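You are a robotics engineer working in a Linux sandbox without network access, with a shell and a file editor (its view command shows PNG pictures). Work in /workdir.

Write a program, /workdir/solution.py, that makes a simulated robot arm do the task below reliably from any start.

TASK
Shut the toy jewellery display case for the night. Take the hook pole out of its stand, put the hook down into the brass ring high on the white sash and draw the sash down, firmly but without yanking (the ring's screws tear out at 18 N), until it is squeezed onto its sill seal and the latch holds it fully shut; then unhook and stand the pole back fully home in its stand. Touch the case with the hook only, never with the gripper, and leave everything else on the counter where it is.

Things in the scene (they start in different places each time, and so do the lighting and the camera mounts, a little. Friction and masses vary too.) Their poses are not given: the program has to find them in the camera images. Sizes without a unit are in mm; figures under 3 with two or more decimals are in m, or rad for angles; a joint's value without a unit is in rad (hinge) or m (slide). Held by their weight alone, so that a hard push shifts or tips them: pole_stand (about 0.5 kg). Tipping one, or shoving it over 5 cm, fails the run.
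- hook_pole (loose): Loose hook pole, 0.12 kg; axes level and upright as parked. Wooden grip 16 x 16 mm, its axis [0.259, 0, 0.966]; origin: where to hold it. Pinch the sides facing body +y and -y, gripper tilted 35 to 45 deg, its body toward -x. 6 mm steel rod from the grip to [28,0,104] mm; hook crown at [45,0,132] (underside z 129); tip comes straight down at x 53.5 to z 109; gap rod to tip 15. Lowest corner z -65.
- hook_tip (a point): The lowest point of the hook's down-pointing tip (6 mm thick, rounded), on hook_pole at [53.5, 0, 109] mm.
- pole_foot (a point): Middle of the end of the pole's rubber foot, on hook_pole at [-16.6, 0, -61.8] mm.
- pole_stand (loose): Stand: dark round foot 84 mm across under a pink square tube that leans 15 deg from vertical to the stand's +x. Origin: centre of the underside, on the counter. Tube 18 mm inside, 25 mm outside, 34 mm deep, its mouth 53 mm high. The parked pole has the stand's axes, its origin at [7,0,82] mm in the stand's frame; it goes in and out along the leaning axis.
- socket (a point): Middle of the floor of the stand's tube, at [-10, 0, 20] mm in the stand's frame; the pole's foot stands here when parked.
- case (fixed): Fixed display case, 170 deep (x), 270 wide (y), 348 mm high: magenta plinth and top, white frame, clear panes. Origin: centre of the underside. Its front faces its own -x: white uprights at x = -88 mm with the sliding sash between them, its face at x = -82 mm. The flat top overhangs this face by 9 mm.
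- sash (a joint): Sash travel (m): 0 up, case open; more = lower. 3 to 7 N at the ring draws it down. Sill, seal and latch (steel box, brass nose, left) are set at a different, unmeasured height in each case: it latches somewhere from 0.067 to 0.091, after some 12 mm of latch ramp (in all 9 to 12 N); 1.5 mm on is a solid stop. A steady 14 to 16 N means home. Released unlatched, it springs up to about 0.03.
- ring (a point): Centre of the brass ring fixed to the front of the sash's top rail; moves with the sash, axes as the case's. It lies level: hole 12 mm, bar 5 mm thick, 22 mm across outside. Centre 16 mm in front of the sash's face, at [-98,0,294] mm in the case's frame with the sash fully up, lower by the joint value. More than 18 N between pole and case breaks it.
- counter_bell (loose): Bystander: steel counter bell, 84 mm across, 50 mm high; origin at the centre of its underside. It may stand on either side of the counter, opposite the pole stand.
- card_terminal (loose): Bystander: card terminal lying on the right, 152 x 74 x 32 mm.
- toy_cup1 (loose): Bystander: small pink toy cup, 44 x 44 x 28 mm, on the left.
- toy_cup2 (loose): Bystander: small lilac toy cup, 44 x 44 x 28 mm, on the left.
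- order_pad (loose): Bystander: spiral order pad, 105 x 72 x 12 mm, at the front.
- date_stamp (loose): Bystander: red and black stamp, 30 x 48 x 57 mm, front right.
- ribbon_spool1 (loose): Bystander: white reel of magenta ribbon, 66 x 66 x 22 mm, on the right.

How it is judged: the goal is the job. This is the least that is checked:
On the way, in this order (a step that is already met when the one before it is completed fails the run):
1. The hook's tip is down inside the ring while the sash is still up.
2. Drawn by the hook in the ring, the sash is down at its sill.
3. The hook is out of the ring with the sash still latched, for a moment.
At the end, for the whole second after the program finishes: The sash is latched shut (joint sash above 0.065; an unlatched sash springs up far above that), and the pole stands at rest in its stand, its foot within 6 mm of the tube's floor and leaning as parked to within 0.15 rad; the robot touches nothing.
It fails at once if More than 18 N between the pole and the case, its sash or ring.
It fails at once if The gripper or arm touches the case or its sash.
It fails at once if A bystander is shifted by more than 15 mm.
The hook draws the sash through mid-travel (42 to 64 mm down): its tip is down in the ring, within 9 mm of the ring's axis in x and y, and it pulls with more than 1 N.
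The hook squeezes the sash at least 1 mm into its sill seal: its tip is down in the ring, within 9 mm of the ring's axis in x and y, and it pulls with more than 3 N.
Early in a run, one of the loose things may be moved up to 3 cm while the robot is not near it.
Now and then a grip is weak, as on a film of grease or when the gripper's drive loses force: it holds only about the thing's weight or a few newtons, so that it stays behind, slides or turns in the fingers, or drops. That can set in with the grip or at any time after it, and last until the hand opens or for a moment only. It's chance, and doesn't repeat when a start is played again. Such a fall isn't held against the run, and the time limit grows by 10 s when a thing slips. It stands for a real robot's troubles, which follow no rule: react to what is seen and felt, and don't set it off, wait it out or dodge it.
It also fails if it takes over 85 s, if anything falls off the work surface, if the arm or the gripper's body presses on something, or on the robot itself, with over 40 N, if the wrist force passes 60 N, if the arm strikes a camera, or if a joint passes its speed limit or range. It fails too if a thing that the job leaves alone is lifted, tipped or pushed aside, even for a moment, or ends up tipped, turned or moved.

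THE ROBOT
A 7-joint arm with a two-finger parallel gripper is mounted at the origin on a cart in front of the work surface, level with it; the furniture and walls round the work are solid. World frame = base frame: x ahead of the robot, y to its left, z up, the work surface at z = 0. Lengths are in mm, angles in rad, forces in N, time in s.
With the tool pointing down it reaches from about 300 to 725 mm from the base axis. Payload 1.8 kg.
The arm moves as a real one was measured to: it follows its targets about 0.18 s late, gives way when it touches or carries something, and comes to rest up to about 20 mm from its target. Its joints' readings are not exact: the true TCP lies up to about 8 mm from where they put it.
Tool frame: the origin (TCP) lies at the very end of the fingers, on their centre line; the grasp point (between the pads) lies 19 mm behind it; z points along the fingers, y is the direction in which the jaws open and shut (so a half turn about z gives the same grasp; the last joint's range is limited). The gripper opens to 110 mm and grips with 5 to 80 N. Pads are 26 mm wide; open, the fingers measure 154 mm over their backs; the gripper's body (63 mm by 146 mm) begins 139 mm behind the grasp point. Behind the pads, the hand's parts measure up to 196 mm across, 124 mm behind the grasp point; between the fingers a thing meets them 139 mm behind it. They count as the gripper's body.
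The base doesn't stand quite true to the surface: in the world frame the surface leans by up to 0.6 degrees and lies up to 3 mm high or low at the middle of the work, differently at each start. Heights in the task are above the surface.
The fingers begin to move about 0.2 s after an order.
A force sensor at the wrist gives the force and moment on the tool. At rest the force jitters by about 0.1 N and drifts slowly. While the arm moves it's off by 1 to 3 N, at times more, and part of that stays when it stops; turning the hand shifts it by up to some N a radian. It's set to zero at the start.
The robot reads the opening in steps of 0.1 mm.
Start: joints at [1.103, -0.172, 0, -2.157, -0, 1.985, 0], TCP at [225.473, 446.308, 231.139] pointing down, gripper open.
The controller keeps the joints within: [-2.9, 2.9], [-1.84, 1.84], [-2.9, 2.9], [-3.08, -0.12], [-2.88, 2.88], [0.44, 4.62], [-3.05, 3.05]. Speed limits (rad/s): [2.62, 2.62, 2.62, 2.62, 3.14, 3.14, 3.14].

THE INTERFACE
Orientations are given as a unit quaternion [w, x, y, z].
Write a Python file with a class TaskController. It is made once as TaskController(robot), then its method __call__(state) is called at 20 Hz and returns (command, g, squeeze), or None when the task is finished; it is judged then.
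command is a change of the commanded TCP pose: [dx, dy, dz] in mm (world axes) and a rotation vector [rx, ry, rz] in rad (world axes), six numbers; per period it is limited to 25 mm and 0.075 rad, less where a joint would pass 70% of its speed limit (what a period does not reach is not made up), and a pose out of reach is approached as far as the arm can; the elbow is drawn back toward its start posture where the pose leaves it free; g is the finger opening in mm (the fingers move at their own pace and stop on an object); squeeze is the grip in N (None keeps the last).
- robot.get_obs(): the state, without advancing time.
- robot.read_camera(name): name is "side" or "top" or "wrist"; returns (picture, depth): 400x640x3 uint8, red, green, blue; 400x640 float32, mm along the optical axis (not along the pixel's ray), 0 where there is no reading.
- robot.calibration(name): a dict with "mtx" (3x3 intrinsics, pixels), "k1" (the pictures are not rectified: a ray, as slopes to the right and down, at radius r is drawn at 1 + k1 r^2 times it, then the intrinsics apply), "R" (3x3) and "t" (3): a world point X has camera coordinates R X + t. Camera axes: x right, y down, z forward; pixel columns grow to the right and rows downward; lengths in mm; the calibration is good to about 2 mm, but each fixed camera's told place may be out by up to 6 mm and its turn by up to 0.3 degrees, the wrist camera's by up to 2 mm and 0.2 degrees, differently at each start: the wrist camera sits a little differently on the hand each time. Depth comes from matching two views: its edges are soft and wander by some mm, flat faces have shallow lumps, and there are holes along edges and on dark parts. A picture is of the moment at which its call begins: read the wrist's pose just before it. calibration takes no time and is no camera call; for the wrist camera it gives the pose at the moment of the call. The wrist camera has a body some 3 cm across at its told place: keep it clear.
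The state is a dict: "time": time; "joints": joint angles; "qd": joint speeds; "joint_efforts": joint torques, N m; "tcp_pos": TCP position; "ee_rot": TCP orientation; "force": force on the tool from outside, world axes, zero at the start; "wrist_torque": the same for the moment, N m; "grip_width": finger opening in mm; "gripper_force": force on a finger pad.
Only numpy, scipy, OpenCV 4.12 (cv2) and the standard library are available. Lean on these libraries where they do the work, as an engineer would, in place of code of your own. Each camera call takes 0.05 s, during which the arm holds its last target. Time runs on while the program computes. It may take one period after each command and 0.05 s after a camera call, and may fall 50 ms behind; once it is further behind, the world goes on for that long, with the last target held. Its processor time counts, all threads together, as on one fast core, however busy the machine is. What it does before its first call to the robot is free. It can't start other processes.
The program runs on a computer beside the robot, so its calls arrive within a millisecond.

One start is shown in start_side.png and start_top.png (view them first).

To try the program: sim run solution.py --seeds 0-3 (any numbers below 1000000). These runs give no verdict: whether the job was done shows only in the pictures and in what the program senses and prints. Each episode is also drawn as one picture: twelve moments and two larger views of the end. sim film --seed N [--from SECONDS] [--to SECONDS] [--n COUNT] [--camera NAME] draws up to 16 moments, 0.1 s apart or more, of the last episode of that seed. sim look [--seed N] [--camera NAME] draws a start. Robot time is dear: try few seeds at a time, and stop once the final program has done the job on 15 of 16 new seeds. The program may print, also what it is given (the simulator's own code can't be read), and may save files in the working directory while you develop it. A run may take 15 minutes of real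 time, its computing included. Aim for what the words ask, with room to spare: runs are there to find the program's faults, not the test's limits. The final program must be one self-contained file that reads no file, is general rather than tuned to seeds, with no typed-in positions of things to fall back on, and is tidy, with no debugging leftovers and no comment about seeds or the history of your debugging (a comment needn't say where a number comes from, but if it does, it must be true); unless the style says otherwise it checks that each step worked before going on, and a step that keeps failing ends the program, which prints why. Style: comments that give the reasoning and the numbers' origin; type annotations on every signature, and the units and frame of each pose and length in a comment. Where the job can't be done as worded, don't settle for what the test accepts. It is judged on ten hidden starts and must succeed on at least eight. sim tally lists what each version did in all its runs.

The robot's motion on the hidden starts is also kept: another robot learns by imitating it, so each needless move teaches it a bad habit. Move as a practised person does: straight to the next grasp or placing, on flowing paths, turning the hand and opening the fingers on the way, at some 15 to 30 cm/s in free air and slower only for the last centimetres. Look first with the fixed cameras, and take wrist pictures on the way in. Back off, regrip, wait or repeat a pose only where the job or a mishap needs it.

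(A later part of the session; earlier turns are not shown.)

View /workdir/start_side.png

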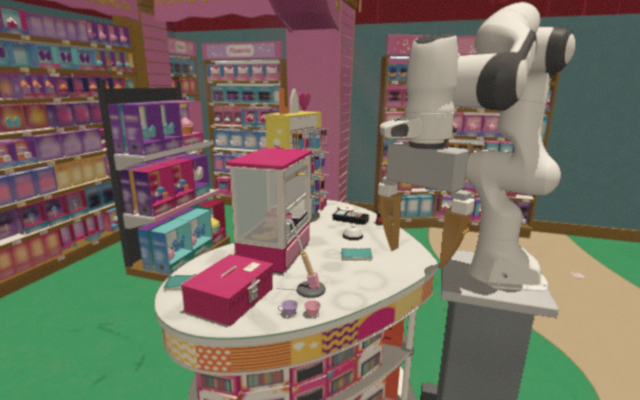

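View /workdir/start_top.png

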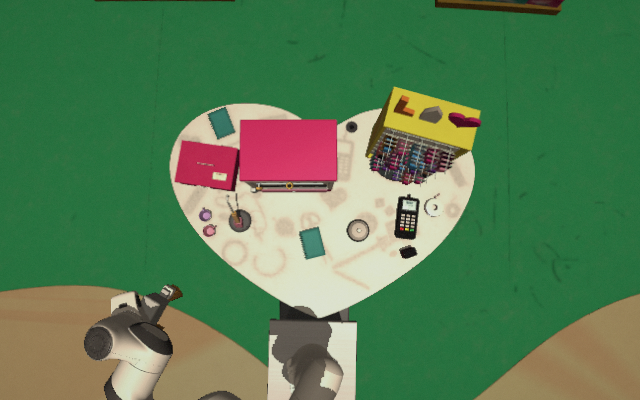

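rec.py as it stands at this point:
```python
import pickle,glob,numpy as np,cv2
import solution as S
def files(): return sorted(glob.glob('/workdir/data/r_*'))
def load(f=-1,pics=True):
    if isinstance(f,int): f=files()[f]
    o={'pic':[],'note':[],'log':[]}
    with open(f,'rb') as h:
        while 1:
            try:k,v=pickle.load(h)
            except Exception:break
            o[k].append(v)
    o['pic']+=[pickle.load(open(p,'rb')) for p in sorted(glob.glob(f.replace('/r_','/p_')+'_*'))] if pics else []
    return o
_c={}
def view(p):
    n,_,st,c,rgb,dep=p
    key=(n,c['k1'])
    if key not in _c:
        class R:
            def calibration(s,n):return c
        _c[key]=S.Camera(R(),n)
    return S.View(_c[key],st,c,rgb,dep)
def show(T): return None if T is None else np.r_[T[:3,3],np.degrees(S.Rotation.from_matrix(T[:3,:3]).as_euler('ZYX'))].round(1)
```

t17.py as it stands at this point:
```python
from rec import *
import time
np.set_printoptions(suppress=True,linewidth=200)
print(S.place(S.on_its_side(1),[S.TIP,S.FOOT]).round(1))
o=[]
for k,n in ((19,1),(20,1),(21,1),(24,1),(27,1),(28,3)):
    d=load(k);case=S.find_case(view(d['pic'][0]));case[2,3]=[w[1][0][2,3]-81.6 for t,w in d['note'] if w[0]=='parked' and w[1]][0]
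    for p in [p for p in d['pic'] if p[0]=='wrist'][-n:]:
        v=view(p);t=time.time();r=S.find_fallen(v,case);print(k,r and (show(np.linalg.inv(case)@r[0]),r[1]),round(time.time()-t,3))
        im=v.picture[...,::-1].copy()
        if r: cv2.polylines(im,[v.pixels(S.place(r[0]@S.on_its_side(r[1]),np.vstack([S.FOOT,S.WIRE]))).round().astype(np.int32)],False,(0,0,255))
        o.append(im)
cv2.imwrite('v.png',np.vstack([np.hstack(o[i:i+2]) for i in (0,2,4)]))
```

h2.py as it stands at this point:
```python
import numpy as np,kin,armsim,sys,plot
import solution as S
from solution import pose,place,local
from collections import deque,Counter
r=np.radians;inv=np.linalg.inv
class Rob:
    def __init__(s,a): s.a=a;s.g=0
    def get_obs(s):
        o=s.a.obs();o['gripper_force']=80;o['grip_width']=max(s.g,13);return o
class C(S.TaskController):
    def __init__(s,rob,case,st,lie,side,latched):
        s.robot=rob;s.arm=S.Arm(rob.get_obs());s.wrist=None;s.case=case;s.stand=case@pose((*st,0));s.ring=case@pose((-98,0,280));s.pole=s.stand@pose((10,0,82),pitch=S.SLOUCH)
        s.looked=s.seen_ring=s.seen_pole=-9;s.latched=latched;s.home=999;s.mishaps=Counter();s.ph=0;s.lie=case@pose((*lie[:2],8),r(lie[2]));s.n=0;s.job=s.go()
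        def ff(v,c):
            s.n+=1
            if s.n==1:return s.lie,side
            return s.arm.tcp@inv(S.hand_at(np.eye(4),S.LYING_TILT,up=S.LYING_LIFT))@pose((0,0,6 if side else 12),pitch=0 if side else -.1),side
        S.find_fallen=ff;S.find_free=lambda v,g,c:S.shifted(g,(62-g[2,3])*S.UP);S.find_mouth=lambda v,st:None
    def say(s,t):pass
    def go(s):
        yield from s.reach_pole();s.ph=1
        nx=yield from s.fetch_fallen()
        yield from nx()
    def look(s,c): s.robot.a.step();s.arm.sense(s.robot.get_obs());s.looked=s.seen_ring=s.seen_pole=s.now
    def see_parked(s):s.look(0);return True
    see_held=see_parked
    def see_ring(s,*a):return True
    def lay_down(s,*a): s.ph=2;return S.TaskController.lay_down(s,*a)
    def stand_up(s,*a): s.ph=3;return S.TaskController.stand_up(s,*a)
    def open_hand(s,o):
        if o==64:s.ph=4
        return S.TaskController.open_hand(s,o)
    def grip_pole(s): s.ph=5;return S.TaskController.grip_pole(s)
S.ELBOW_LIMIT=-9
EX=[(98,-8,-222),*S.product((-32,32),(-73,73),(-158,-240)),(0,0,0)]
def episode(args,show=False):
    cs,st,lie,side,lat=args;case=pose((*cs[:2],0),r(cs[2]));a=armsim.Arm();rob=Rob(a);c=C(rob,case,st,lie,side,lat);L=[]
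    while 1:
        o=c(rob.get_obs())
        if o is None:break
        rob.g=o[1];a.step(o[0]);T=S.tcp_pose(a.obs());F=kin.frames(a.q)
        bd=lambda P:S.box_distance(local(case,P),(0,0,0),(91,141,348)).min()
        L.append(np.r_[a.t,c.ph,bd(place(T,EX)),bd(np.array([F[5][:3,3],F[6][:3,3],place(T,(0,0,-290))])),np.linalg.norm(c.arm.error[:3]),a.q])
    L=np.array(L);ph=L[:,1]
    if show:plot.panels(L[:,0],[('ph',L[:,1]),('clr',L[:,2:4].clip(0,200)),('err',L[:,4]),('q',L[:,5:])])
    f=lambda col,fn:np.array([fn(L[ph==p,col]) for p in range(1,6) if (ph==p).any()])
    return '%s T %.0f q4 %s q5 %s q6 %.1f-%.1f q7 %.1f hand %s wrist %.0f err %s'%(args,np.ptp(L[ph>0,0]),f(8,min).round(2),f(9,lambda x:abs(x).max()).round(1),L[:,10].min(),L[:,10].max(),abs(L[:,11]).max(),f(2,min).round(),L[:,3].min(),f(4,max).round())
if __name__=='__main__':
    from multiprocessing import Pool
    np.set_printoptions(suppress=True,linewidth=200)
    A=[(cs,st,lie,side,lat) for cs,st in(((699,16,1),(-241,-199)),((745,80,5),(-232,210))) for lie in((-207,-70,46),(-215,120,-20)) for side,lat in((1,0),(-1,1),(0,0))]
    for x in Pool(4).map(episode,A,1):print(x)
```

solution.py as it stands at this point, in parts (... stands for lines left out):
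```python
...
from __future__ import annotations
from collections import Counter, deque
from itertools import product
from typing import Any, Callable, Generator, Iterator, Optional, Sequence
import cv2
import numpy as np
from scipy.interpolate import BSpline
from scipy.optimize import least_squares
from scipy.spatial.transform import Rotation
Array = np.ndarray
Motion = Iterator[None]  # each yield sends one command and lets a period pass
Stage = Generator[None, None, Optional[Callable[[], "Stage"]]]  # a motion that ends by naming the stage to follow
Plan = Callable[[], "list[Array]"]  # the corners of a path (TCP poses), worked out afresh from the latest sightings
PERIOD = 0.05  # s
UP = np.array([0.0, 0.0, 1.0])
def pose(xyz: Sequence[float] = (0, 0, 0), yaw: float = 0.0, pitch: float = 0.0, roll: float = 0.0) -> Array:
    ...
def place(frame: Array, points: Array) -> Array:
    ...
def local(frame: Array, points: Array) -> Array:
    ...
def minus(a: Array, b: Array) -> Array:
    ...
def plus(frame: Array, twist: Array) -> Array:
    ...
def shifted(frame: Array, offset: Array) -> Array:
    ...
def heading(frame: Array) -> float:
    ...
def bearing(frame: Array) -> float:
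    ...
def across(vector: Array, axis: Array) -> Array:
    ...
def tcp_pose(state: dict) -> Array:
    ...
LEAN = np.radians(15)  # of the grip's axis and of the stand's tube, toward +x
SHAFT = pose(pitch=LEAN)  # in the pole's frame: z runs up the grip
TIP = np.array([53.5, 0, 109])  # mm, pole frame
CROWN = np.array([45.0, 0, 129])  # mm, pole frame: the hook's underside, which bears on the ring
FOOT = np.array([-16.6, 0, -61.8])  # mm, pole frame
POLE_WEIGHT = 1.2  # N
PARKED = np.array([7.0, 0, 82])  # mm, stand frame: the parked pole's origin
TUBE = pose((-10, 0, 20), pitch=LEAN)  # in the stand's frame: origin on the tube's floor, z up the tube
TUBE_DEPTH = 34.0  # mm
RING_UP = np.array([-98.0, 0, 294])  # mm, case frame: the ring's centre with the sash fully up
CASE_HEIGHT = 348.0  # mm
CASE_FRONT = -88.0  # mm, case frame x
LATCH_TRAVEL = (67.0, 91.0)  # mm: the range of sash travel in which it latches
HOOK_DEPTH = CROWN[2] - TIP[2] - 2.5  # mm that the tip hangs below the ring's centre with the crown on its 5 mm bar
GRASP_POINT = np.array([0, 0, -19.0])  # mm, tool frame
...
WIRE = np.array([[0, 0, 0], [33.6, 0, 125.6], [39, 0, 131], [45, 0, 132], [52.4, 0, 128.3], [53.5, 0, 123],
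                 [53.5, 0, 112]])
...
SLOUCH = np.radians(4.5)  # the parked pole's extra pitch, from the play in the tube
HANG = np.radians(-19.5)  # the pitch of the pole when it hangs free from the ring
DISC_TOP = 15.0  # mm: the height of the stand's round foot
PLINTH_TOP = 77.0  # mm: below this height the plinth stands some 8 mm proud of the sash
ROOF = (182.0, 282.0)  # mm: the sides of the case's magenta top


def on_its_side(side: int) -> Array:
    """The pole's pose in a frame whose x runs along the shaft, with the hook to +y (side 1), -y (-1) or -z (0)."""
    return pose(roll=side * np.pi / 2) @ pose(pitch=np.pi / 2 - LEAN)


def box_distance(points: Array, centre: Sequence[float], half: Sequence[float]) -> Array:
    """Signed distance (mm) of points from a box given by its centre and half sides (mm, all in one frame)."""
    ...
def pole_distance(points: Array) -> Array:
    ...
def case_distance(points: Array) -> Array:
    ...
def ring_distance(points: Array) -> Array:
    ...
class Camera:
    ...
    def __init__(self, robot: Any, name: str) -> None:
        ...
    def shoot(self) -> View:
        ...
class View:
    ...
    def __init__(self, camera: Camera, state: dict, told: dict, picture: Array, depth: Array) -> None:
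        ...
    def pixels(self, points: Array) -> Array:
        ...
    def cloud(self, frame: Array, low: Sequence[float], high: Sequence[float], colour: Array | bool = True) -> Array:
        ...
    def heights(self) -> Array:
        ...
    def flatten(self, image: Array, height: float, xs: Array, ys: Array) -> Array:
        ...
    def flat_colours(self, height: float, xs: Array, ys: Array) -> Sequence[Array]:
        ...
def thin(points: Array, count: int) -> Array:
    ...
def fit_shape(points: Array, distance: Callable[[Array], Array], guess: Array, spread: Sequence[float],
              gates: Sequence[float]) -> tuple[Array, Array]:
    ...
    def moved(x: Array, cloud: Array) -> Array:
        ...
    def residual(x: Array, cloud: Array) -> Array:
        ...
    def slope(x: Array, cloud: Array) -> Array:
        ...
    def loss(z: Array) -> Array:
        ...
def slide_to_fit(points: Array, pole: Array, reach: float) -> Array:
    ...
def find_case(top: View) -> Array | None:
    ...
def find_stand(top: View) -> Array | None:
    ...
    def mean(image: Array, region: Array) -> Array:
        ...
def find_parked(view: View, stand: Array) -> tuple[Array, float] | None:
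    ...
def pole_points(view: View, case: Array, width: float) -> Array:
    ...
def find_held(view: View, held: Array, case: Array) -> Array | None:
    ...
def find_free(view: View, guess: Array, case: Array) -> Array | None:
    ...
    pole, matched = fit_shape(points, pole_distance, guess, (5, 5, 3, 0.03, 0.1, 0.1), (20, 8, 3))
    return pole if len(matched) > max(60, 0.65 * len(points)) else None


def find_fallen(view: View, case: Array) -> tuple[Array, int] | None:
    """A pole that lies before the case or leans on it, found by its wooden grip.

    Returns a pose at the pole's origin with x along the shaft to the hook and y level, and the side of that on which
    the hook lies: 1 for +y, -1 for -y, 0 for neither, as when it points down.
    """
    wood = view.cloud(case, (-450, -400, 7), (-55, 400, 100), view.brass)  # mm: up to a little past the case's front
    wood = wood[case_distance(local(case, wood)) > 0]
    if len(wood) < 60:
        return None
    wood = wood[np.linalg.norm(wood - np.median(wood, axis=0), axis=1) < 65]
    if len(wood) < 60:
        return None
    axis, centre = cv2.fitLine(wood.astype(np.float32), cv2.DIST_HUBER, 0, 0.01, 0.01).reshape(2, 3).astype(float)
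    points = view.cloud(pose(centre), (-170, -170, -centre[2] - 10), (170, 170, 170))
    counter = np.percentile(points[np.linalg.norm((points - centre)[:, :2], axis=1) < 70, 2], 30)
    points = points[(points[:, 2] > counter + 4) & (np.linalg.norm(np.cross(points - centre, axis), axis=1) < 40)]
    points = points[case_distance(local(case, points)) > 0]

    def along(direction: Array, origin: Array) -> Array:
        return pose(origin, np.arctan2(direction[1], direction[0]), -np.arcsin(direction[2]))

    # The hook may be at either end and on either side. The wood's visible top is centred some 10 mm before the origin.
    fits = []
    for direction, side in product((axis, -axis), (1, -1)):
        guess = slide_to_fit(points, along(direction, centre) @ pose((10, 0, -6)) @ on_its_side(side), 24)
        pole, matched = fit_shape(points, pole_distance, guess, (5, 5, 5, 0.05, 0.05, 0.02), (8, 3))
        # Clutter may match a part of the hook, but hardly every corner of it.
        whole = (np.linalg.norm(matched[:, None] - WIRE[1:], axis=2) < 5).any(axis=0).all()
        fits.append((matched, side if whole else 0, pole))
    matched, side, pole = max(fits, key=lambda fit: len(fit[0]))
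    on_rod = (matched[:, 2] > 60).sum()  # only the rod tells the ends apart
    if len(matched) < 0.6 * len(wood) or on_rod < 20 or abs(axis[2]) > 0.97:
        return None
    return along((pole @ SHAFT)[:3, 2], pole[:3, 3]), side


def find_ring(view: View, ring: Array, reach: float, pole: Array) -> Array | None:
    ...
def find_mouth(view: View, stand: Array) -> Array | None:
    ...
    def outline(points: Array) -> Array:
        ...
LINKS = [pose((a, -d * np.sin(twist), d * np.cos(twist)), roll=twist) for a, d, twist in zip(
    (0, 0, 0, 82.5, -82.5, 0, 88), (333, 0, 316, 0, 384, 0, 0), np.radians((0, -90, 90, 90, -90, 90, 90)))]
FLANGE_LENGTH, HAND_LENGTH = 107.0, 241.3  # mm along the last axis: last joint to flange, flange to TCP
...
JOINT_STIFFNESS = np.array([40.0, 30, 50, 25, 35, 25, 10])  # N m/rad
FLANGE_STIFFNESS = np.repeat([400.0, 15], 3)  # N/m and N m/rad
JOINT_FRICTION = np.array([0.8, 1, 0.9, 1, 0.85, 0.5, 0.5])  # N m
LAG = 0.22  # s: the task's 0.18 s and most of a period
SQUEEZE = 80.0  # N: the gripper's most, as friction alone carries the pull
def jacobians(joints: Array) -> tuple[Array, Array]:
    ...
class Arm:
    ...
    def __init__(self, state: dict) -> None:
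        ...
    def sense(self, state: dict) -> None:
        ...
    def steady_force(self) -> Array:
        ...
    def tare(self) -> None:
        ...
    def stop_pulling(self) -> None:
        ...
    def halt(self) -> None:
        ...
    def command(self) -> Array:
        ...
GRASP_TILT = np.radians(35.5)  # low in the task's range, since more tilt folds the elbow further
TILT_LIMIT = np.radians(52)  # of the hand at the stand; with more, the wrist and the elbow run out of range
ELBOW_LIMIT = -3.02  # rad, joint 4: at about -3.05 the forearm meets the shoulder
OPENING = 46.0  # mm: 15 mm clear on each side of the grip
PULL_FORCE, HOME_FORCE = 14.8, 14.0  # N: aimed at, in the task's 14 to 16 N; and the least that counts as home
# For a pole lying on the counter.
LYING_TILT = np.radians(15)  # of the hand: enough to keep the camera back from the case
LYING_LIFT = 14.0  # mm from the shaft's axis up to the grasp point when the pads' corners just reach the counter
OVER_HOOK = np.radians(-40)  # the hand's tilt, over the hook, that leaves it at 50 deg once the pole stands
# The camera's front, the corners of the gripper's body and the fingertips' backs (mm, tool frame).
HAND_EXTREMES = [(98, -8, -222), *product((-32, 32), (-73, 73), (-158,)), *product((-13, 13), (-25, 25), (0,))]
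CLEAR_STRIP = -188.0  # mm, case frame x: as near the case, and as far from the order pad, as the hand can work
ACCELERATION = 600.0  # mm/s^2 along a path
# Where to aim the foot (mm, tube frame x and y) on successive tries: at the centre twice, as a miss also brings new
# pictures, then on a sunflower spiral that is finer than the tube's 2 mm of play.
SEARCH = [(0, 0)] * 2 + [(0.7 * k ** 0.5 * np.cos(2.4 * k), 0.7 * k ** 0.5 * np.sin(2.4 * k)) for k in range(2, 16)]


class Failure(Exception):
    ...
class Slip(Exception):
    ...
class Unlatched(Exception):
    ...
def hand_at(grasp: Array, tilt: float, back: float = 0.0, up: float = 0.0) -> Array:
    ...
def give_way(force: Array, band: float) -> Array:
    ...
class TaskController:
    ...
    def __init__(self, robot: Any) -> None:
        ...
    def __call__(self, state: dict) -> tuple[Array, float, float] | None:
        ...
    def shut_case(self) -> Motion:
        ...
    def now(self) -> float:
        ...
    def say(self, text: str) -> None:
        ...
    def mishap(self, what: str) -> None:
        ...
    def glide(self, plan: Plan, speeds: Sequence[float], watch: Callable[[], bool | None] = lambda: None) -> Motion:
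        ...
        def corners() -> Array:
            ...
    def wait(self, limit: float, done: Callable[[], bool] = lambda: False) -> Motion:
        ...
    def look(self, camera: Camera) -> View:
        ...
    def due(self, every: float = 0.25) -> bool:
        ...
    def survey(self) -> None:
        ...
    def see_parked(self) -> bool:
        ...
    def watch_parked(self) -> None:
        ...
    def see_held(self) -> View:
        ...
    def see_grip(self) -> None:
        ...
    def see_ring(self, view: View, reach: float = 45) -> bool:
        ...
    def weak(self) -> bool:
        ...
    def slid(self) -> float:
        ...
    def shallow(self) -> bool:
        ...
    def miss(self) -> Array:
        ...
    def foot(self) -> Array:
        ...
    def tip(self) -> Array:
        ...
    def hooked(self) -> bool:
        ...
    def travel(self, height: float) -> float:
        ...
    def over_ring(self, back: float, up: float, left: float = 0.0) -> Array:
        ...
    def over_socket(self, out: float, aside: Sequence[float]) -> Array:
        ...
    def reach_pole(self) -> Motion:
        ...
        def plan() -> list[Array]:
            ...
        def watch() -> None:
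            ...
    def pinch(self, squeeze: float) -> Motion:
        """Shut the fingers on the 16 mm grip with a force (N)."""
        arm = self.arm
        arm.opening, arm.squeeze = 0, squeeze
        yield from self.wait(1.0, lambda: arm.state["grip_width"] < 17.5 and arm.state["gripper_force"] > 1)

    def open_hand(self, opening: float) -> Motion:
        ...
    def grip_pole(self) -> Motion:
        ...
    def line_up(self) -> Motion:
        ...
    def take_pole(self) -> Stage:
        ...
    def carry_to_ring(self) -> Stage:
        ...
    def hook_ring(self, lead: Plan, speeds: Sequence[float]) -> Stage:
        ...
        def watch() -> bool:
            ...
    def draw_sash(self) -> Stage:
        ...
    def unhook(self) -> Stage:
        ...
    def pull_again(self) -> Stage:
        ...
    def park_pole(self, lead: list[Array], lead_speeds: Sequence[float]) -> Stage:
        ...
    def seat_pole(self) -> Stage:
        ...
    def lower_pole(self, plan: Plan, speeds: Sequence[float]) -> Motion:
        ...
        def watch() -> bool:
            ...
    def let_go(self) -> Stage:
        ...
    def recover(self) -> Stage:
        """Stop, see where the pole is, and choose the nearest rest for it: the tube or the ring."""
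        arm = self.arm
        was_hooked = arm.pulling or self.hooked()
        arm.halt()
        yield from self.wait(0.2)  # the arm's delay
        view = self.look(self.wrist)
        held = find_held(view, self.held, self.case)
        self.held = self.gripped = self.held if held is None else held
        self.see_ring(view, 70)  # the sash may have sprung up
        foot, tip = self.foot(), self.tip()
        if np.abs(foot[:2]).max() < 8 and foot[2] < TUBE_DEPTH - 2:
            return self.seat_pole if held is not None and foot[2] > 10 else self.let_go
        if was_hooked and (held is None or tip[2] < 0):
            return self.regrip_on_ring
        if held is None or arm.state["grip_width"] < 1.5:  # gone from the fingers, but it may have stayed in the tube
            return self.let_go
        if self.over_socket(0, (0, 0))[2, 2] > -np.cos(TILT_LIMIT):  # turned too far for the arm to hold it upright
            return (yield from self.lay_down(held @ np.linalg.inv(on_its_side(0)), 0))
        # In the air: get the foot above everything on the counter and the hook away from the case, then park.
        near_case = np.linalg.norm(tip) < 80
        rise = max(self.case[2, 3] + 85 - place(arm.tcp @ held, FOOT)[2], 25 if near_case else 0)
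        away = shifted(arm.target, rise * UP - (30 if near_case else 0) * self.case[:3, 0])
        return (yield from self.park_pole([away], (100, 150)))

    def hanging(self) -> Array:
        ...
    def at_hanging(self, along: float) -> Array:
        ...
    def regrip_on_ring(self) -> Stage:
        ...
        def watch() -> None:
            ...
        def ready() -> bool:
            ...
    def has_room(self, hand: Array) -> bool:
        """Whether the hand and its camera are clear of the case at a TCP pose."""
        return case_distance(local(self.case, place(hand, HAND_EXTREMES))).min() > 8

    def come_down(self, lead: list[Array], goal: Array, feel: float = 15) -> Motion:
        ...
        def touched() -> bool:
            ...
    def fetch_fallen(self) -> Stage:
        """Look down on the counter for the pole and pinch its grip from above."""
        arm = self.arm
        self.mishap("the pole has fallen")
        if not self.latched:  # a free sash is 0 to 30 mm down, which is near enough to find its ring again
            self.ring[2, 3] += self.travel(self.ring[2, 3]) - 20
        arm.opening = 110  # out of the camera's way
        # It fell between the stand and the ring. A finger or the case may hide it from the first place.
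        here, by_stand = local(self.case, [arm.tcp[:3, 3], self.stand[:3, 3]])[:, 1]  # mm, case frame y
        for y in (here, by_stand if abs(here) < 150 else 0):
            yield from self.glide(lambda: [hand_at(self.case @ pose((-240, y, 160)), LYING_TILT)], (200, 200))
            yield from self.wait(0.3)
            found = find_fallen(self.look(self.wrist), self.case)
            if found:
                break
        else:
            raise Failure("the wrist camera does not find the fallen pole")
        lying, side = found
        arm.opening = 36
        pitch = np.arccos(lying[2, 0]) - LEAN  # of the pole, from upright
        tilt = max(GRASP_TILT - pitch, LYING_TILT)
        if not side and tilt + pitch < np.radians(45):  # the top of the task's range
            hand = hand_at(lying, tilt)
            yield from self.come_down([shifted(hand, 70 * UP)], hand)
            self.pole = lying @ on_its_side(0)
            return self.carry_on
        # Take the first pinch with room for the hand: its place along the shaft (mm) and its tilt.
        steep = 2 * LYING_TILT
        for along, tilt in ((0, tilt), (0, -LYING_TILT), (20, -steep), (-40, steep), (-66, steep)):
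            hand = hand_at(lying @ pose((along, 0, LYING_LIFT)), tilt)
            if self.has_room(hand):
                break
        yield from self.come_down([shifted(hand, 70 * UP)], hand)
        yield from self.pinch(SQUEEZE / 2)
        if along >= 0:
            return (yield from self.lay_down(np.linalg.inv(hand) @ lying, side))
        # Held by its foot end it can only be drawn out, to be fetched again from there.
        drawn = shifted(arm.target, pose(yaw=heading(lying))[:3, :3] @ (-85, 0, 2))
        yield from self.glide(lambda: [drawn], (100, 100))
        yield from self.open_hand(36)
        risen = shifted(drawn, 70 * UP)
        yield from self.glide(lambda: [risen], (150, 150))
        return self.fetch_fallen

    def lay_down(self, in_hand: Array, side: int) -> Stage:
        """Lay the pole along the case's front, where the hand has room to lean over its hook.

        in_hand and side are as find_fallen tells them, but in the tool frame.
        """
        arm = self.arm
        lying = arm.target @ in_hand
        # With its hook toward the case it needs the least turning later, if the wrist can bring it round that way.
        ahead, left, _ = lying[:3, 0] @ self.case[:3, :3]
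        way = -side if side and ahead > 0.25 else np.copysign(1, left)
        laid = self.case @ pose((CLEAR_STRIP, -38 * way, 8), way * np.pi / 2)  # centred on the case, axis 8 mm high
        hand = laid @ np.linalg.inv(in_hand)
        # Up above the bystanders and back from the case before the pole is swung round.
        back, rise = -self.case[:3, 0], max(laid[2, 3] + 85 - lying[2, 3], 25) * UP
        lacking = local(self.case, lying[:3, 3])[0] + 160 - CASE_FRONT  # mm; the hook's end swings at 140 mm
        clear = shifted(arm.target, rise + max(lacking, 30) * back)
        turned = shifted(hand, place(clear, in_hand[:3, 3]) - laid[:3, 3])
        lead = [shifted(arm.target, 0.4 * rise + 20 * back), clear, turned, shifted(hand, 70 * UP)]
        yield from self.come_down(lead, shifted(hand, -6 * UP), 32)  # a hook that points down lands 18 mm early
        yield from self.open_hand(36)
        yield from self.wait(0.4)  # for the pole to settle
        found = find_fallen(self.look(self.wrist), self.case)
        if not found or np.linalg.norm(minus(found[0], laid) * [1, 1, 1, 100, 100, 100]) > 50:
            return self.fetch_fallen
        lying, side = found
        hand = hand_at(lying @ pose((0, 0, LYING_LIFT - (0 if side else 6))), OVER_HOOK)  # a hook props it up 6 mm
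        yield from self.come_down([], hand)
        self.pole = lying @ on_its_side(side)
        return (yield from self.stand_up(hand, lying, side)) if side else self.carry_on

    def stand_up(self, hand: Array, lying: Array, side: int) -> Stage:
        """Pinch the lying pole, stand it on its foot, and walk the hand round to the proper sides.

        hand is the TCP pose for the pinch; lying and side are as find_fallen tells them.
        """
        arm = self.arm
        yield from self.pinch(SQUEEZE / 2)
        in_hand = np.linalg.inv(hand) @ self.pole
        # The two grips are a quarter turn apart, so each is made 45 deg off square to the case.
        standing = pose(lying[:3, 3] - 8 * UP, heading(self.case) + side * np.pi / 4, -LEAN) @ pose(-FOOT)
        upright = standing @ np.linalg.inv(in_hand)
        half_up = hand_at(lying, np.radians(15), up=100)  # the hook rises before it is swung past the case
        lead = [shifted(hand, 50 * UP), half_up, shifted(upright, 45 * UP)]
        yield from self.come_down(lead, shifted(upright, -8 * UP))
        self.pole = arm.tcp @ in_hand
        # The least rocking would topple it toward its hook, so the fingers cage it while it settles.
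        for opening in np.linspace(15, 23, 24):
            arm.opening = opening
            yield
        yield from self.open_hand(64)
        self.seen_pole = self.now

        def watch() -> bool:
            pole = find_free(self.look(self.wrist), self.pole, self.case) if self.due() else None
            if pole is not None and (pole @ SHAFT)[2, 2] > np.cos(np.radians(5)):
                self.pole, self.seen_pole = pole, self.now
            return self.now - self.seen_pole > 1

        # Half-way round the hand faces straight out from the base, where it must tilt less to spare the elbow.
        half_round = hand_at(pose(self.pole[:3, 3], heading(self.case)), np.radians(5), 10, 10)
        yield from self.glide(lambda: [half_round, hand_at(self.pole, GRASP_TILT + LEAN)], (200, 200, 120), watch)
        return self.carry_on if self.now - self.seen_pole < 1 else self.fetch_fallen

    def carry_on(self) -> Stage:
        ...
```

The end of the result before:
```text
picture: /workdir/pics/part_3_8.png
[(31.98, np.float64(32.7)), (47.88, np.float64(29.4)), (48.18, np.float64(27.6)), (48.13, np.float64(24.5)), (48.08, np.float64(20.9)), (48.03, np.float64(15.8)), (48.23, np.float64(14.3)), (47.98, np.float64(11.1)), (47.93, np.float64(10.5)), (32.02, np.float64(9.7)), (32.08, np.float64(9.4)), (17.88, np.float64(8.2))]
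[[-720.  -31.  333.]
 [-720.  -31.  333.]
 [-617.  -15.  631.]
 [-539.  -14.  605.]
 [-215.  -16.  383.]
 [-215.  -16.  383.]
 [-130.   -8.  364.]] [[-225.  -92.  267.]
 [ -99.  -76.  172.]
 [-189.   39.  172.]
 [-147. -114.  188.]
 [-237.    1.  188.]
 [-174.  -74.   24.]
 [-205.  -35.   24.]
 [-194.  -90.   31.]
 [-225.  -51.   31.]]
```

```bash
cd /workdir && python - <<'EOF'
s=open('solution.py').read()
def rep(a,b):
    global s
    assert s.count(a)==1,a
    s=s.replace(a,b)
rep('''def on_its_side(side: int) -> Array:
    """The pole's pose in a frame whose x runs along the shaft, with the hook to +y (side 1), -y (-1) or -z (0)."""''','''def on_its_side(side: int) -> Array:
    """The pole's pose in a frame whose x runs up the shaft, with the hook side quarter turns from -z toward +y."""''')
rep('''    Returns a pose at the pole's origin with x along the shaft to the hook and y level, and the side of that on which
    the hook lies: 1 for +y, -1 for -y, 0 for neither, as when it points down.''','''    Returns a pose at the pole's origin with x up the shaft and y level, and the side to which the hook points:
    1 for left, -1 for right, 2 for up, and 0 if it does not show, as when it points down.''')
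rep("product((axis, -axis), (1, -1)):","product((axis, -axis), (1, -1, 2)):")
rep("matched[:, None] - WIRE[1:]","matched[:, None] - WIRE[2:]")
rep("# The hook may be at either end and on either side.","# The hook may be at either end and on any side.")
rep('''# The camera's front, the corners of the gripper's body and the fingertips' backs (mm, tool frame).
HAND_EXTREMES = [(98, -8, -222), *product((-32, 32), (-73, 73), (-158,)), *product((-13, 13), (-25, 25), (0,))]
''','''# The camera's front, and the corners of the fingertips, the gripper's body and the arm's last link (mm, tool frame).
HAND_EXTREMES = [(98, -8, -222), *product((-13, 13), (-25, 25), (0,)), *product((-32, 32), (-73, 73), (-158,)),
                 *product((-55, 55), (-55, 55), (-270, -320, -370))]
''')
rep("Whether the hand and its camera are clear","Whether the hand, its camera and the wrist are clear")
rep("way = -side if side and ahead > 0.25 else","way = -side if abs(side) == 1 and ahead > 0.25 else")
rep("""        lying, side = found
        hand = hand_at(lying @ pose((0, 0, LYING_LIFT - (0""","""        lying, side = found
        side = -2 * int(way) if side == 2 else side  # hook up: count its half turn so that the hand need not swing
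        hand = hand_at(lying @ pose((0, 0, LYING_LIFT - (0""")
rep("# The two grips are a quarter turn apart, so each is made 45 deg off square to the case.","# The two grips are side quarter turns apart, so each is made half of that off square to the case.")
rep("""        half_round = hand_at(pose(self.pole[:3, 3], heading(self.case)), np.radians(5), 10, 10)
        yield from self.glide(lambda: [half_round, hand_at(self.pole, GRASP_TILT + LEAN)], (200, 200, 120), watch)
""","""        half_round = hand_at(pose(self.pole[:3, 3], heading(self.case)), np.radians(26), 10, 10)
        yield from self.glide(lambda: [half_round], (200, 200), watch)
        yield from self.glide(lambda: [hand_at(self.pole, GRASP_TILT + LEAN)], (200, 120), watch)
""")
rep("""        if held is None or arm.state["grip_width"] < 1.5:  # gone from the fingers, but it may have stayed in the tube
            return self.let_go
""","""        if held is None or arm.state["grip_width"] < 1.5 or pole_distance(local(held, [GRASP_POINT]))[0] > 15:
            return self.let_go  # it is gone from the fingers, but may have stayed in the tube
""")
rep("""        arm.opening = 110  # out of the camera's way
""","""        short = self.case[2, 3] + 70 - arm.tcp[2, 3]  # mm; the fingers must not sweep the counter
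        if short > 0:
            risen = shifted(arm.target, (short + 5) * UP)
            yield from self.glide(lambda: [risen], (150, 150))
        arm.opening = 110  # out of the camera's way
""")
rep("""        if along >= 0:
            return (yield from self.lay_down(np.linalg.inv(hand) @ lying, side))
        # Held by its foot end it can only be drawn out, to be fetched again from there.
        drawn = shifted(arm.target, pose(yaw=heading(lying))[:3, :3] @ (-85, 0, 2))
        yield from self.glide(lambda: [drawn], (100, 100))
        yield from self.open_hand(36)
        risen = shifted(drawn, 70 * UP)
        yield from self.glide(lambda: [risen], (150, 150))
        return self.fetch_fallen
""","""        caught = arm.state["grip_width"] > 5
        if caught and along >= 0:
            return (yield from self.lay_down(np.linalg.inv(hand) @ lying, side))
        if caught:  # by its foot end it can only be drawn out, to be fetched again from there
            drawn = shifted(arm.target, pose(yaw=heading(lying))[:3, :3] @ (-85, 0, 2))
            yield from self.glide(lambda: [drawn], (100, 100))
        yield from self.open_hand(36)
        return self.fetch_fallen
""")
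rep("""        yield from self.wait(1.0, lambda: arm.state["grip_width"] < 17.5 and arm.state["gripper_force"] > 1)
""","""        yield from self.wait(1.0, lambda: arm.state["grip_width"] < 17.5 and arm.state["gripper_force"] > 1)
""")
open('solution.py','w').write(s)
h=open('h2.py').read().replace("((1,0),(-1,1),(0,0))","((1,0),(-1,1),(2,0))").replace("(-215,120,-20))","(-215,120,-20),(-200,-60,-137))")
h=h.replace("S.hand_at(np.eye(4),S.LYING_TILT,up=S.LYING_LIFT))@pose((0,0,6 if side else 12),pitch=0 if side else -.1)","s.h0)@pose((0,0,6))").replace("def lay_down(s,*a): s.ph=2;","def lay_down(s,*a): s.ph=2;s.h0=inv(a[0]);")
open('h2.py','w').write(h)
EOF
awk 'length>120{print FILENAME": "FNR": "length}' solution.py
cat > t17.py <<'EOF'
from rec import *
import time
np.set_printoptions(suppress=True,linewidth=200)
for k in range(19,len(files())):
    d=load(k);T=[t for t,w in d['note'] if w[0]=='fallen'];case=S.find_case(view(d['pic'][0]));case[2,3]=[w[1][0][2,3]-81.6 for t,w in d['note'] if w[0]=='parked' and w[1]][0]
    P=[p for p in d['pic'] if p[0]=='wrist'];P=[p for p in P if any(0<t-p[2]['time']<.08 for t in T)] or (P[-1:] if k in (19,20,21,27) else [])
    for p in P:
        v=view(p);t=time.time();r=S.find_fallen(v,case);print(k,'%.1f'%p[2]['time'],r and (show(np.linalg.inv(case)@r[0]),r[1]),round(time.time()-t,3))
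EOF
OMP_NUM_THREADS=1 python t17.py; OMP_NUM_THREADS=1 python h2.py
```

```text
19 9.2 (array([-207.5,  -69.7,    5.5,   46.1,   -0.3,   -0. ]), 1) 0.128
20 16.8 (array([-190.3, -159.2,    3.8,    5.8,    0.2,   -0. ]), -1) 0.148
21 17.1 (array([-149.8,  -23.3,   39.3,  -32.5,  -37.8,    0. ]), 0) 0.178
27 16.7 (array([-183. ,  119.4,   51. ,   -0.4,  -50.2,   -0. ]), 0) 0.152
27 18.0 (array([-184.9,  119.6,   49.8,   -2.7,  -50.1,   -0. ]), 0) 0.172
28 9.6 None 0.129
28 10.9 None 0.125
29 17.5 (array([-173.3,  128.3,   57.9,    5.9,  -61.9,    0. ]), 0) 0.138
30 9.3 (array([ -55.1, -156. ,    5.3,    1.3,   -0.6,    0. ]), 0) 0.138
31 8.4 (array([-166.8,  -95.6,    6.4, -140.7,   -0. ,    0. ]), 0) 0.142
32 9.5 None 0.122
32 10.9 (array([ -74.5, -151.9,    3.6,   -3.7,   -0.6,    0. ]), 0) 0.134
32 18.4 (array([-153.9, -149.9,    5.4,   -2.4,    0. ,    0. ]), -1) 0.147
32 29.1 (array([-182.3,   41.3,    5.9,  -90.7,   -0.1,    0. ]), -1) 0.185
32 51.6 (array([-163.2,    2.4,    6.5,  -65.2,   -0.3,    0. ]), -1) 0.149
32 60.7 (array([-184.1,   40.7,    5.9,  -89.6,   -0.2,   -0. ]), -1) 0.177
33 8.4 (array([-152. ,  -68.9,    6. , -154.7,    0.1,    0. ]), 0) 0.146
33 21.9 (array([-181.8,   36.7,    3.5,  -89.2,   -0.7,    0. ]), 1) 0.201
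33 41.5 (array([-90.6, 147. ,   2.1,  91.7,   0.7,   0. ]), -1) 0.143
33 52.7 (array([-188.6,  -40.3,    4.2,   90.2,    0.7,    0. ]), -1) 0.161
34 13.5 None 0.152
34 16.2 (array([-157.3,  -24. ,   42.3,   34.4,  -37.5,    0. ]), 0) 0.146
34 25.0 (array([-182.9,  -29.8,    5.4,   90.5,    0.3,    0. ]), 0) 0.183
34 34.5 (array([-154.4,   39.5,    4.3,   84.6,    0.9,    0. ]), 0) 0.141
35 11.1 None 0.16
35 12.7 (array([-193.2,  -57.4,    8. , -141.9,    0.2,    0. ]), -1) 0.162
35 24.0 (array([-196. ,  -56.6,    5.4, -140.3,   -0.2,   -0. ]), -1) 0.209
35 26.9 None 0.141
35 28.5 (array([-192.9,  -57.3,    8.2, -141.7,    0.2,    0. ]), -1) 0.158
35 40.0 (array([-196. ,  -56.6,    5.4, -140.5,   -0.1,    0. ]), -1) 0.215
35 42.9 None 0.134
35 44.4 (array([-192.8,  -57.3,    8.1, -141.7,    0.2,    0. ]), -1) 0.141
35 55.6 (array([-195.9,  -57.1,    5.4, -140.7,   -0. ,    0. ]), -1) 0.198
((699, 16, 1), (-241, -199), (-207, -70, 46), 1, 0) T 30 q4 [-2.89 -2.79 -2.6  -2.74 -2.45] q5 [0.6 0.8 1.5 2.6 2.2] q6 2.0-3.8 q7 2.6 hand [65. 22. 19. 86. 44.] wrist 92 err [ 5.  8.  8. 10.  7.]
((699, 16, 1), (-241, -199), (-207, -70, 46), -1, 1) T 32 q4 [-2.89 -2.61 -2.61 -2.76 -2.63] q5 [0.6 0.8 1.5 2.5 2.2] q6 2.0-3.9 q7 2.6 hand [65. 22. 20. 81. 85.] wrist 92 err [5. 9. 7. 9. 7.]
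((699, 16, 1), (-241, -199), (-207, -70, 46), 2, 0) T 30 q4 [-2.89 -2.61 -2.33 -2.84 -2.81] q5 [0.6 0.8 0.8 1.4 0.4] q6 1.8-3.3 q7 2.5 hand [65. 22. 20. 23. 21.] wrist 92 err [ 5.  9.  7. 11.  6.]
((699, 16, 1), (-241, -199), (-215, 120, -20), 1, 0) T 29 q4 [-2.89 -2.66 -2.6  -2.74 -2.45] q5 [0.6 0.8 1.5 2.6 2.2] q6 2.0-3.8 q7 2.6 hand [80. 22. 20. 86. 44.] wrist 92 err [ 5.  9.  7. 10.  7.]
((699, 16, 1), (-241, -199), (-215, 120, -20), -1, 1) T 34 q4 [-2.89 -2.75 -2.61 -2.76 -2.63] q5 [0.6 0.8 1.5 2.5 2.2] q6 2.0-3.9 q7 2.6 hand [80. 22. 19. 81. 85.] wrist 92 err [5. 7. 7. 9. 7.]
((699, 16, 1), (-241, -199), (-215, 120, -20), 2, 0) T 31 q4 [-2.89 -2.66 -2.34 -2.84 -2.81] q5 [0.6 0.8 0.8 1.4 0.4] q6 1.8-3.3 q7 2.5 hand [80. 22. 20. 23. 21.] wrist 92 err [ 5.  9.  7. 12.  6.]
((699, 16, 1), (-241, -199), (-200, -60, -137), 1, 0) T 29 q4 [-2.89 -2.63 -2.6  -2.74 -2.44] q5 [0.6 0.8 1.5 2.5 2.3] q6 2.0-3.8 q7 2.6 hand [59. 22. 20. 86. 46.] wrist 92 err [5. 8. 8. 8. 8.]
((699, 16, 1), (-241, -199), (-200, -60, -137), -1, 1) T 36 q4 [-2.89 -2.63 -2.92 -2.91 -2.93] q5 [0.6 0.8 0.9 0.8 0.5] q6 2.0-3.5 q7 1.8 hand [59. 22. 20. 86. 84.] wrist 92 err [ 5.  8.  8. 11.  9.]
((699, 16, 1), (-241, -199), (-200, -60, -137), 2, 0) T 31 q4 [-2.89 -2.63 -2.34 -2.84 -2.81] q5 [0.6 0.8 0.8 1.4 0.4] q6 1.8-3.3 q7 2.5 hand [59. 22. 20. 24. 21.] wrist 92 err [ 5.  8.  8. 12.  6.]
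((745, 80, 5), (-232, 210), (-207, -70, 46), 1, 0) T 30 q4 [-2.54 -2.64 -2.45 -2.68 -2.36] q5 [1.6 0.8 1.5 1.7 2.3] q6 2.0-3.9 q7 2.5 hand [65. 22. 20. 87. 47.] wrist 92 err [4. 7. 8. 6. 7.]
((745, 80, 5), (-232, 210), (-207, -70, 46), -1, 1) T 32 q4 [-2.54 -2.47 -2.48 -2.7  -2.33] q5 [1.6 0.8 1.5 1.7 2.2] q6 2.0-3.9 q7 2.5 hand [65. 22. 20. 82. 85.] wrist 92 err [4. 8. 7. 7. 6.]
((745, 80, 5), (-232, 210), (-207, -70, 46), 2, 0) T 31 q4 [-2.54 -2.47 -2.16 -2.7  -2.56] q5 [1.6 0.8 0.7 1.3 1.2] q6 1.8-3.2 q7 2.4 hand [65. 22. 20. 23. 20.] wrist 92 err [4. 8. 7. 8. 9.]
((745, 80, 5), (-232, 210), (-215, 120, -20), 1, 0) T 27 q4 [-2.54 -2.5  -2.45 -2.68 -2.36] q5 [1.6 0.8 1.5 1.7 2.3] q6 2.0-3.9 q7 2.5 hand [80. 22. 20. 87. 47.] wrist 92 err [4. 8. 7. 6. 7.]
((745, 80, 5), (-232, 210), (-215, 120, -20), -1, 1) T 33 q4 [-2.54 -2.59 -2.48 -2.7  -2.33] q5 [1.6 0.7 1.5 1.7 2.2] q6 2.0-3.9 q7 2.5 hand [80. 22. 20. 82. 85.] wrist 92 err [4. 7. 7. 7. 6.]
((745, 80, 5), (-232, 210), (-215, 120, -20), 2, 0) T 31 q4 [-2.54 -2.5  -2.16 -2.68 -2.56] q5 [1.6 0.8 0.8 1.2 1.2] q6 1.8-3.3 q7 2.4 hand [80. 22. 20. 20. 22.] wrist 92 err [ 4.  8.  7. 11.  9.]
((745, 80, 5), (-232, 210), (-200, -60, -137), 1, 0) T 29 q4 [-2.54 -2.49 -2.45 -2.68 -2.37] q5 [1.6 0.8 1.5 1.7 2.3] q6 2.0-4.0 q7 2.5 hand [59. 22. 20. 87. 48.] wrist 93 err [4. 8. 8. 6. 7.]
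((745, 80, 5), (-232, 210), (-200, -60, -137), -1, 1) T 36 q4 [-2.54 -2.49 -2.8  -2.76 -2.52] q5 [1.6 0.8 0.8 1.7 1.6] q6 2.0-3.5 q7 2.5 hand [59. 22. 20. 87. 87.] wrist 93 err [ 4.  8.  8. 10.  5.]
((745, 80, 5), (-232, 210), (-200, -60, -137), 2, 0) T 32 q4 [-2.54 -2.49 -2.16 -2.69 -2.55] q5 [1.6 0.8 0.8 1.2 1.3] q6 1.8-3.3 q7 2.4 hand [59. 22. 20. 23. 21.] wrist 93 err [ 4.  8.  8. 10. 11.]
```

```bash
cd /workdir && cat > t18.py <<'EOF'
from rec import *
np.set_printoptions(suppress=True,linewidth=200)
f0=S.fit_shape
def f(*a):
    p,m=f0(*a);print('    ',len(m),(np.linalg.norm(m[:,None]-S.WIRE[1:],axis=2)<5).sum(0),round(float(np.degrees(np.arctan2(p[2,1],p[2,0])))));return p,m
S.fit_shape=f
for k,T in ((34,(16.2,25,34.5)),(27,(16.7,18)),(29,(17.5,)),(32,(29.1,)),(31,(8.4,))):
    d=load(k);case=S.find_case(view(d['pic'][0]));case[2,3]=[w[1][0][2,3]-81.6 for t,w in d['note'] if w[0]=='parked' and w[1]][0]
    for t in T:
        p=min(d['pic'],key=lambda p:abs(p[2]['time']-t));print(k,t);S.find_fallen(view(p),case)
EOF
OMP_NUM_THREADS=1 python t18.py
```

```text
34 16.2
     938 [0 0 0 0 0 0] 80
     940 [0 0 0 0 0 0] -78
     939 [0 0 0 0 0 0] 1
     827 [0 0 0 0 0 0] 100
     828 [0 0 0 0 0 0] -102
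     827 [0 0 0 0 0 0] -1
34 25
     2625 [0 0 0 0 0 0] 91
     2622 [0 0 0 0 0 0] -90
     3182 [  0   0   7 166 239 118] 0
     1471 [0 0 0 0 0 0] 90
     1815 [ 0  1 16 28 23 34] -88
     1473 [0 0 0 0 0 0] 1
34 34.5
     1223 [10  0  0  0  0  0] 90
     1222 [10  0  0  0  0  0] -91
     1253 [10  0  0  0  7 16] 0
     815 [0 0 0 0 0 0] 89
     810 [0 0 0 0 0 0] -90
     810 [0 0 0 0 0 0] 0
27 16.7
     1232 [60 33 50 75  2  0] 73
     1118 [65 50  0  0  0  0] -74
     1100 [56 40  0  0  0  0] 0
     758 [0 0 0 0 0 0] 109
     757 [0 0 0 0 0 0] -104
     757 [0 0 0 0 0 0] 4
27 18
     1271 [62 29 63 79 16  0] 73
     1133 [53 42  0  0  0  0] -72
     1101 [53  9  0  0  0  0] 0
     734 [0 0 0 0 0 0] 105
     734 [0 0 0 0 0 0] -108
     736 [0 0 0 0 0 0] -3
29 17.5
     826 [62  1  0  0  0  0] 66
     879 [65 54  0  0  0  0] -63
     852 [59 40  0  0  0  0] 1
     564 [0 0 0 0 0 0] 115
     564 [0 0 0 0 0 0] -116
     564 [0 0 0 0 0 0] 0
32 29.1
     2175 [0 0 0 0 0 0] 90
     2176 [0 0 0 0 0 0] -89
     2177 [0 0 0 0 0 0] 1
     2958 [65  0  0  0  0  0] 91
     3254 [78 74 79 52 57 51] -89
     2987 [69 21  0  0  0  0] 1
31 8.4
     1028 [0 0 0 0 0 0] 90
     1017 [0 0 0 0 0 0] -90
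     1029 [0 0 0 0 0 0] 0
     1357 [0 0 0 0 0 0] 90
     1360 [0 0 0 0 0 0] -90
     1359 [0 0 0 0 0 0] 0
```

```bash
cd /workdir && python - <<'EOF'
s=open('solution.py').read()
def rep(a,b):
    global s
    assert s.count(a)==1,a
    s=s.replace(a,b)
rep("""        # Clutter may match a part of the hook, but hardly every corner of it.
        whole = (np.linalg.norm(matched[:, None] - WIRE[2:], axis=2) < 5).any(axis=0).all()
        fits.append((matched, side if whole else 0, pole))
""","""        # Clutter may match a part of the hook, but hardly both ends of its straight tip.
        tip_shows = (np.linalg.norm(matched[:, None] - WIRE[-2:], axis=2) < 5).sum(axis=0).min() >= 3
        fits.append((matched, side if tip_shows else 0, pole))
""")
open('solution.py','w').write(s)
EOF
OMP_NUM_THREADS=1 python t17.py | awk '{print $1,$2,$(NF-1)}' | tr '\n' ';'
cat solution.py injC.py devtail.py > devA.py; cat solution.py injD.py devtail.py > devB.py
(sim run devA.py --seeds 3 > A.txt 2>&1 &  sleep 2; sim run devB.py --seeds 8 > B.txt 2>&1; wait); echo; cat A.txt B.txt | sed 's/tip \[.*\] F/F/; s/grasp@.*tcp/tcp/'
```

```text
19 9.2 1);20 16.8 -1);21 17.1 0);27 16.7 0);27 18.0 0);28 9.6 None;28 10.9 None;29 17.5 0);30 9.3 0);31 8.4 0);32 9.5 None;32 10.9 0);32 18.4 -1);32 29.1 -1);32 51.6 -1);32 60.7 -1);33 8.4 0);33 21.9 1);33 41.5 -1);33 52.7 -1);34 13.5 None;34 16.2 0);34 25.0 2);34 34.5 2);35 11.1 None;35 12.7 -1);35 24.0 -1);35 26.9 None;35 28.5 -1);35 40.0 -1);35 42.9 None;35 44.4 -1);35 55.6 -1);
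seed 3: ran (48.75 s, 0.75 s of it while the program computed)
  peaks (forces smoothed over 0.04 s; joint_speed as a share of its limit): {'wrist_N': 16.64, 'joint_speed': 0.68}
  printed:
    /workdir/data/r_1799222606259_3962.pkl
       4.92 grasped F [ 0.2  0.  -1. ] tcp/case [-214.  -194.1   66.2]
    INJECT 6.62
    7.2 s: the pole slid in the fingers
       7.22 recover F [-0.6  0.2  0.4] tcp/case [-173.2  -17.1  199.5]
       7.47 stopped F [ 1.   0.9 -0.5] tcp/case [-161.8  -20.3  184.6]
       7.47 open F [ 1.   0.9 -0.5] tcp/case [-161.8  -20.3  184.6]
       8.07 fetch F [-0.  -0.1  0.6] tcp/case [-177.1  -15.1  199.9]
    8.1 s: the pole has fallen
       9.57 fallen [-166.2  -26.    45.3   34.5  -36.9    0. ] 1.0
       9.57 down F [ 0.1 -0.4  0.7] tcp/case [-233.7  -14.6  139.6]
       12.98 lay F [ 0.8 -0.6  0.5] tcp/case [-169.   -27.8   37.8]
       12.98 down F [ 0.8 -0.6  0.5] tcp/case [-169.   -27.8   37.8]
       18.83 open F [-0.7 -0.3  3.6] tcp/case [-188.3   45.5    4.4]
       19.58 fallen [-188.1   37.7    7.8  -88.4   -0.4    0. ] 1.0
       19.58 down F [-0.2  0.2  2.2] tcp/case [-187.7   45.5    4.5]
       22.21 stand up F [0.  0.3 0.1] tcp/case [-187.7   50.3    7. ]
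       22.51 down F [-0.1  0.5  1. ] tcp/case [-187.3   50.4    7.3]
       27.66 open F [-0.2 -0.1  1.3] tcp/case [-188.3   36.4   53.1]
       27.96 free [-187.7   35.8   66.9   47.6  -15.2   -0.3] 
       28.26 free [-187.5   36.    67.3   47.6  -15.3   -0.4] 
       28.56 free [-187.7   36.6   66.7   48.3  -16.    -0.6] 
       28.86 free [-189.9   35.8   66.    47.9  -15.6   -1.1] 
       29.16 free [-190.4   35.7   65.8   47.5  -15.7   -1.4] 
       29.46 free [-189.6   36.9   65.7   47.6  -16.4   -0.8] 
       29.76 free [-189.4   37.1   66.    48.   -16.5   -0.5] 
       30.06 free [-189.7   37.4   66.3   48.6  -16.2   -1. ] 
       30.36 free [-189.8   37.1   66.2   47.8  -16.3   -0.5] 
       30.66 free [-191.2   37.    66.1   47.9  -15.7   -1.1] 
       30.96 free [-192.7   37.1   65.8   47.9  -15.8   -0.8] 
       31.26 free [-193.5   37.1   65.7   47.7  -15.6   -0.9] 
       31.56 free [-193.9   36.5   65.7   47.2  -15.6   -1.2] 
       31.86 free [-195.    36.5   65.6   47.5  -15.7   -1.1] 
       31.91 close F [0.2 0.5 0.2] tcp/case [-183.4   47.4   50.3]
       35.16 over ring F [0. 0. 0.] tcp/case [-136.8  -14.9  171.2]
    39.2 s: the sash is home, 77 mm down, under 14.9 N
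       39.51 home F [1.  0.9 6. ] tcp/case [-133.6  -14.9   74.6]
       39.51 lower F [1.  0.9 6. ] tcp/case [-133.6  -14.9   74.6]
    43.4 s: the foot met the tube's rim
       43.40 lower F [-0.1  0.4  3. ] tcp/case [-208.5 -197.8   91.4]
       46.15 stopped F [-0.3  0.7  3.5] tcp/case [-219.1 -198.9   63.5]
       46.15 open F [-0.3  0.7  3.5] tcp/case [-219.1 -198.9   63.5]
    47.5 s: done: the sash is latched and the pole is in its stand, 0.2 mm from fully home
seed 3 drawn, picture: /workdir/pics/film_41_3.png
1 run
seed 8: ran (50.9 s, 0.7 s of it while the program computed)
  peaks (forces smoothed over 0.04 s; joint_speed as a share of its limit): {'wrist_N': 15.4, 'joint_speed': 0.65}
  printed:
    /workdir/data/r_1799222608877_3969.pkl
       3.79 grasped F [ 0.1  0.4 -0.5] tcp/case [-207.3  200.7   64.4]
    INJECT 5.54
    6.1 s: the pole slid in the fingers
       6.09 recover F [-1.4 -1.7  0.6] tcp/case [-175.8    2.   196. ]
       6.34 stopped F [ 1.1  1.2 -1. ] tcp/case [-154.8   23.3  181.6]
       6.34 open F [ 1.1  1.2 -1. ] tcp/case [-154.8   23.3  181.6]
       6.94 fetch F [-0.   0.3  0.8] tcp/case [-175.1   14.5  195.9]
    6.9 s: the pole has fallen
       8.49 fallen None 
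       10.14 fallen [-188.4  -82.4   11.8 -153.5    0.2    0. ] 1.0
       10.14 down F [0.3 0.2 0.8] tcp/case [-233.1  199.1  140.2]
       16.88 lay F [0.2 0.1 0.4] tcp/case [-183.4  -80.5    7. ]
       16.88 down F [0.2 0.1 0.4] tcp/case [-183.4  -80.5    7. ]
       21.63 open F [-1.2 -0.5  3.1] tcp/case [-187.9   43.1    6. ]
       22.38 fallen [-187.2   31.6    7.3  -85.5   -0.7    0. ] 1.0
       22.38 down F [-0.5 -0.3  1.8] tcp/case [-187.8   43.1    6.1]
       25.20 stand up F [-0.1  0.5  0.1] tcp/case [-186.6   44.4    6.6]
       25.50 down F [-0.1  0.9  0.2] tcp/case [-186.2   44.4    6.8]
       30.70 open F [0.1 0.4 1.7] tcp/case [-187.7   29.9   51.8]
       31.00 free [-184.9   30.8   65.7   50.3  -15.1   -0.4] 
       31.30 free [-184.3   31.2   65.6   49.5  -15.3   -0.5] 
       31.60 free [-185.7   30.2   65.2   50.1  -15.    -0.6] 
       31.90 free [-186.8   30.5   64.7   49.9  -15.4   -0.5] 
       32.20 free [-188.1   29.7   64.5   50.1  -15.    -0.5] 
       32.50 free [-187.8   30.6   64.4   49.7  -15.4   -0.7] 
       32.80 free [-187.8   30.5   64.7   49.6  -15.3   -0.7] 
       33.10 free [-187.4   30.7   65.    49.2  -15.3   -0.8] 
       33.40 free [-188.3   30.4   64.9   49.5  -15.    -0.8] 
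       33.70 free [-189.    30.8   65.    49.5  -15.    -0.7] 
       34.00 free [-190.5   30.9   64.4   49.5  -14.9   -0.7] 
       34.30 free [-191.    30.8   64.5   49.8  -15.    -0.8] 
       34.60 free [-192.4   31.1   64.3   49.3  -15.1   -0.7] 
       34.90 free [-193.1   30.9   64.1   50.5  -15.1   -0.6] 
       34.95 close F [-0.3 -0.7  1.3] tcp/case [-180.9   41.2   49.6]
       38.20 over ring F [0. 0. 0.] tcp/case [-133.3  -14.3  170.2]
    42.1 s: the sash is home, 81 mm down, under 14.0 N
       42.40 home F [2.6 1.8 9.1] tcp/case [-132.6  -16.8   71.4]
       42.40 lower F [2.6 1.8 9.1] tcp/case [-132.6  -16.8   71.4]
       48.65 stopped F [-0.9 -0.3  3.7] tcp/case [-215.2  193.7   63.2]
       48.65 open F [-0.9 -0.3  3.7] tcp/case [-215.2  193.7   63.2]
    49.6 s: done: the sash is latched and the pole is in its stand, 0.0 mm from fully home
seed 8 drawn, picture: /workdir/pics/film_42_8.png
1 run
```

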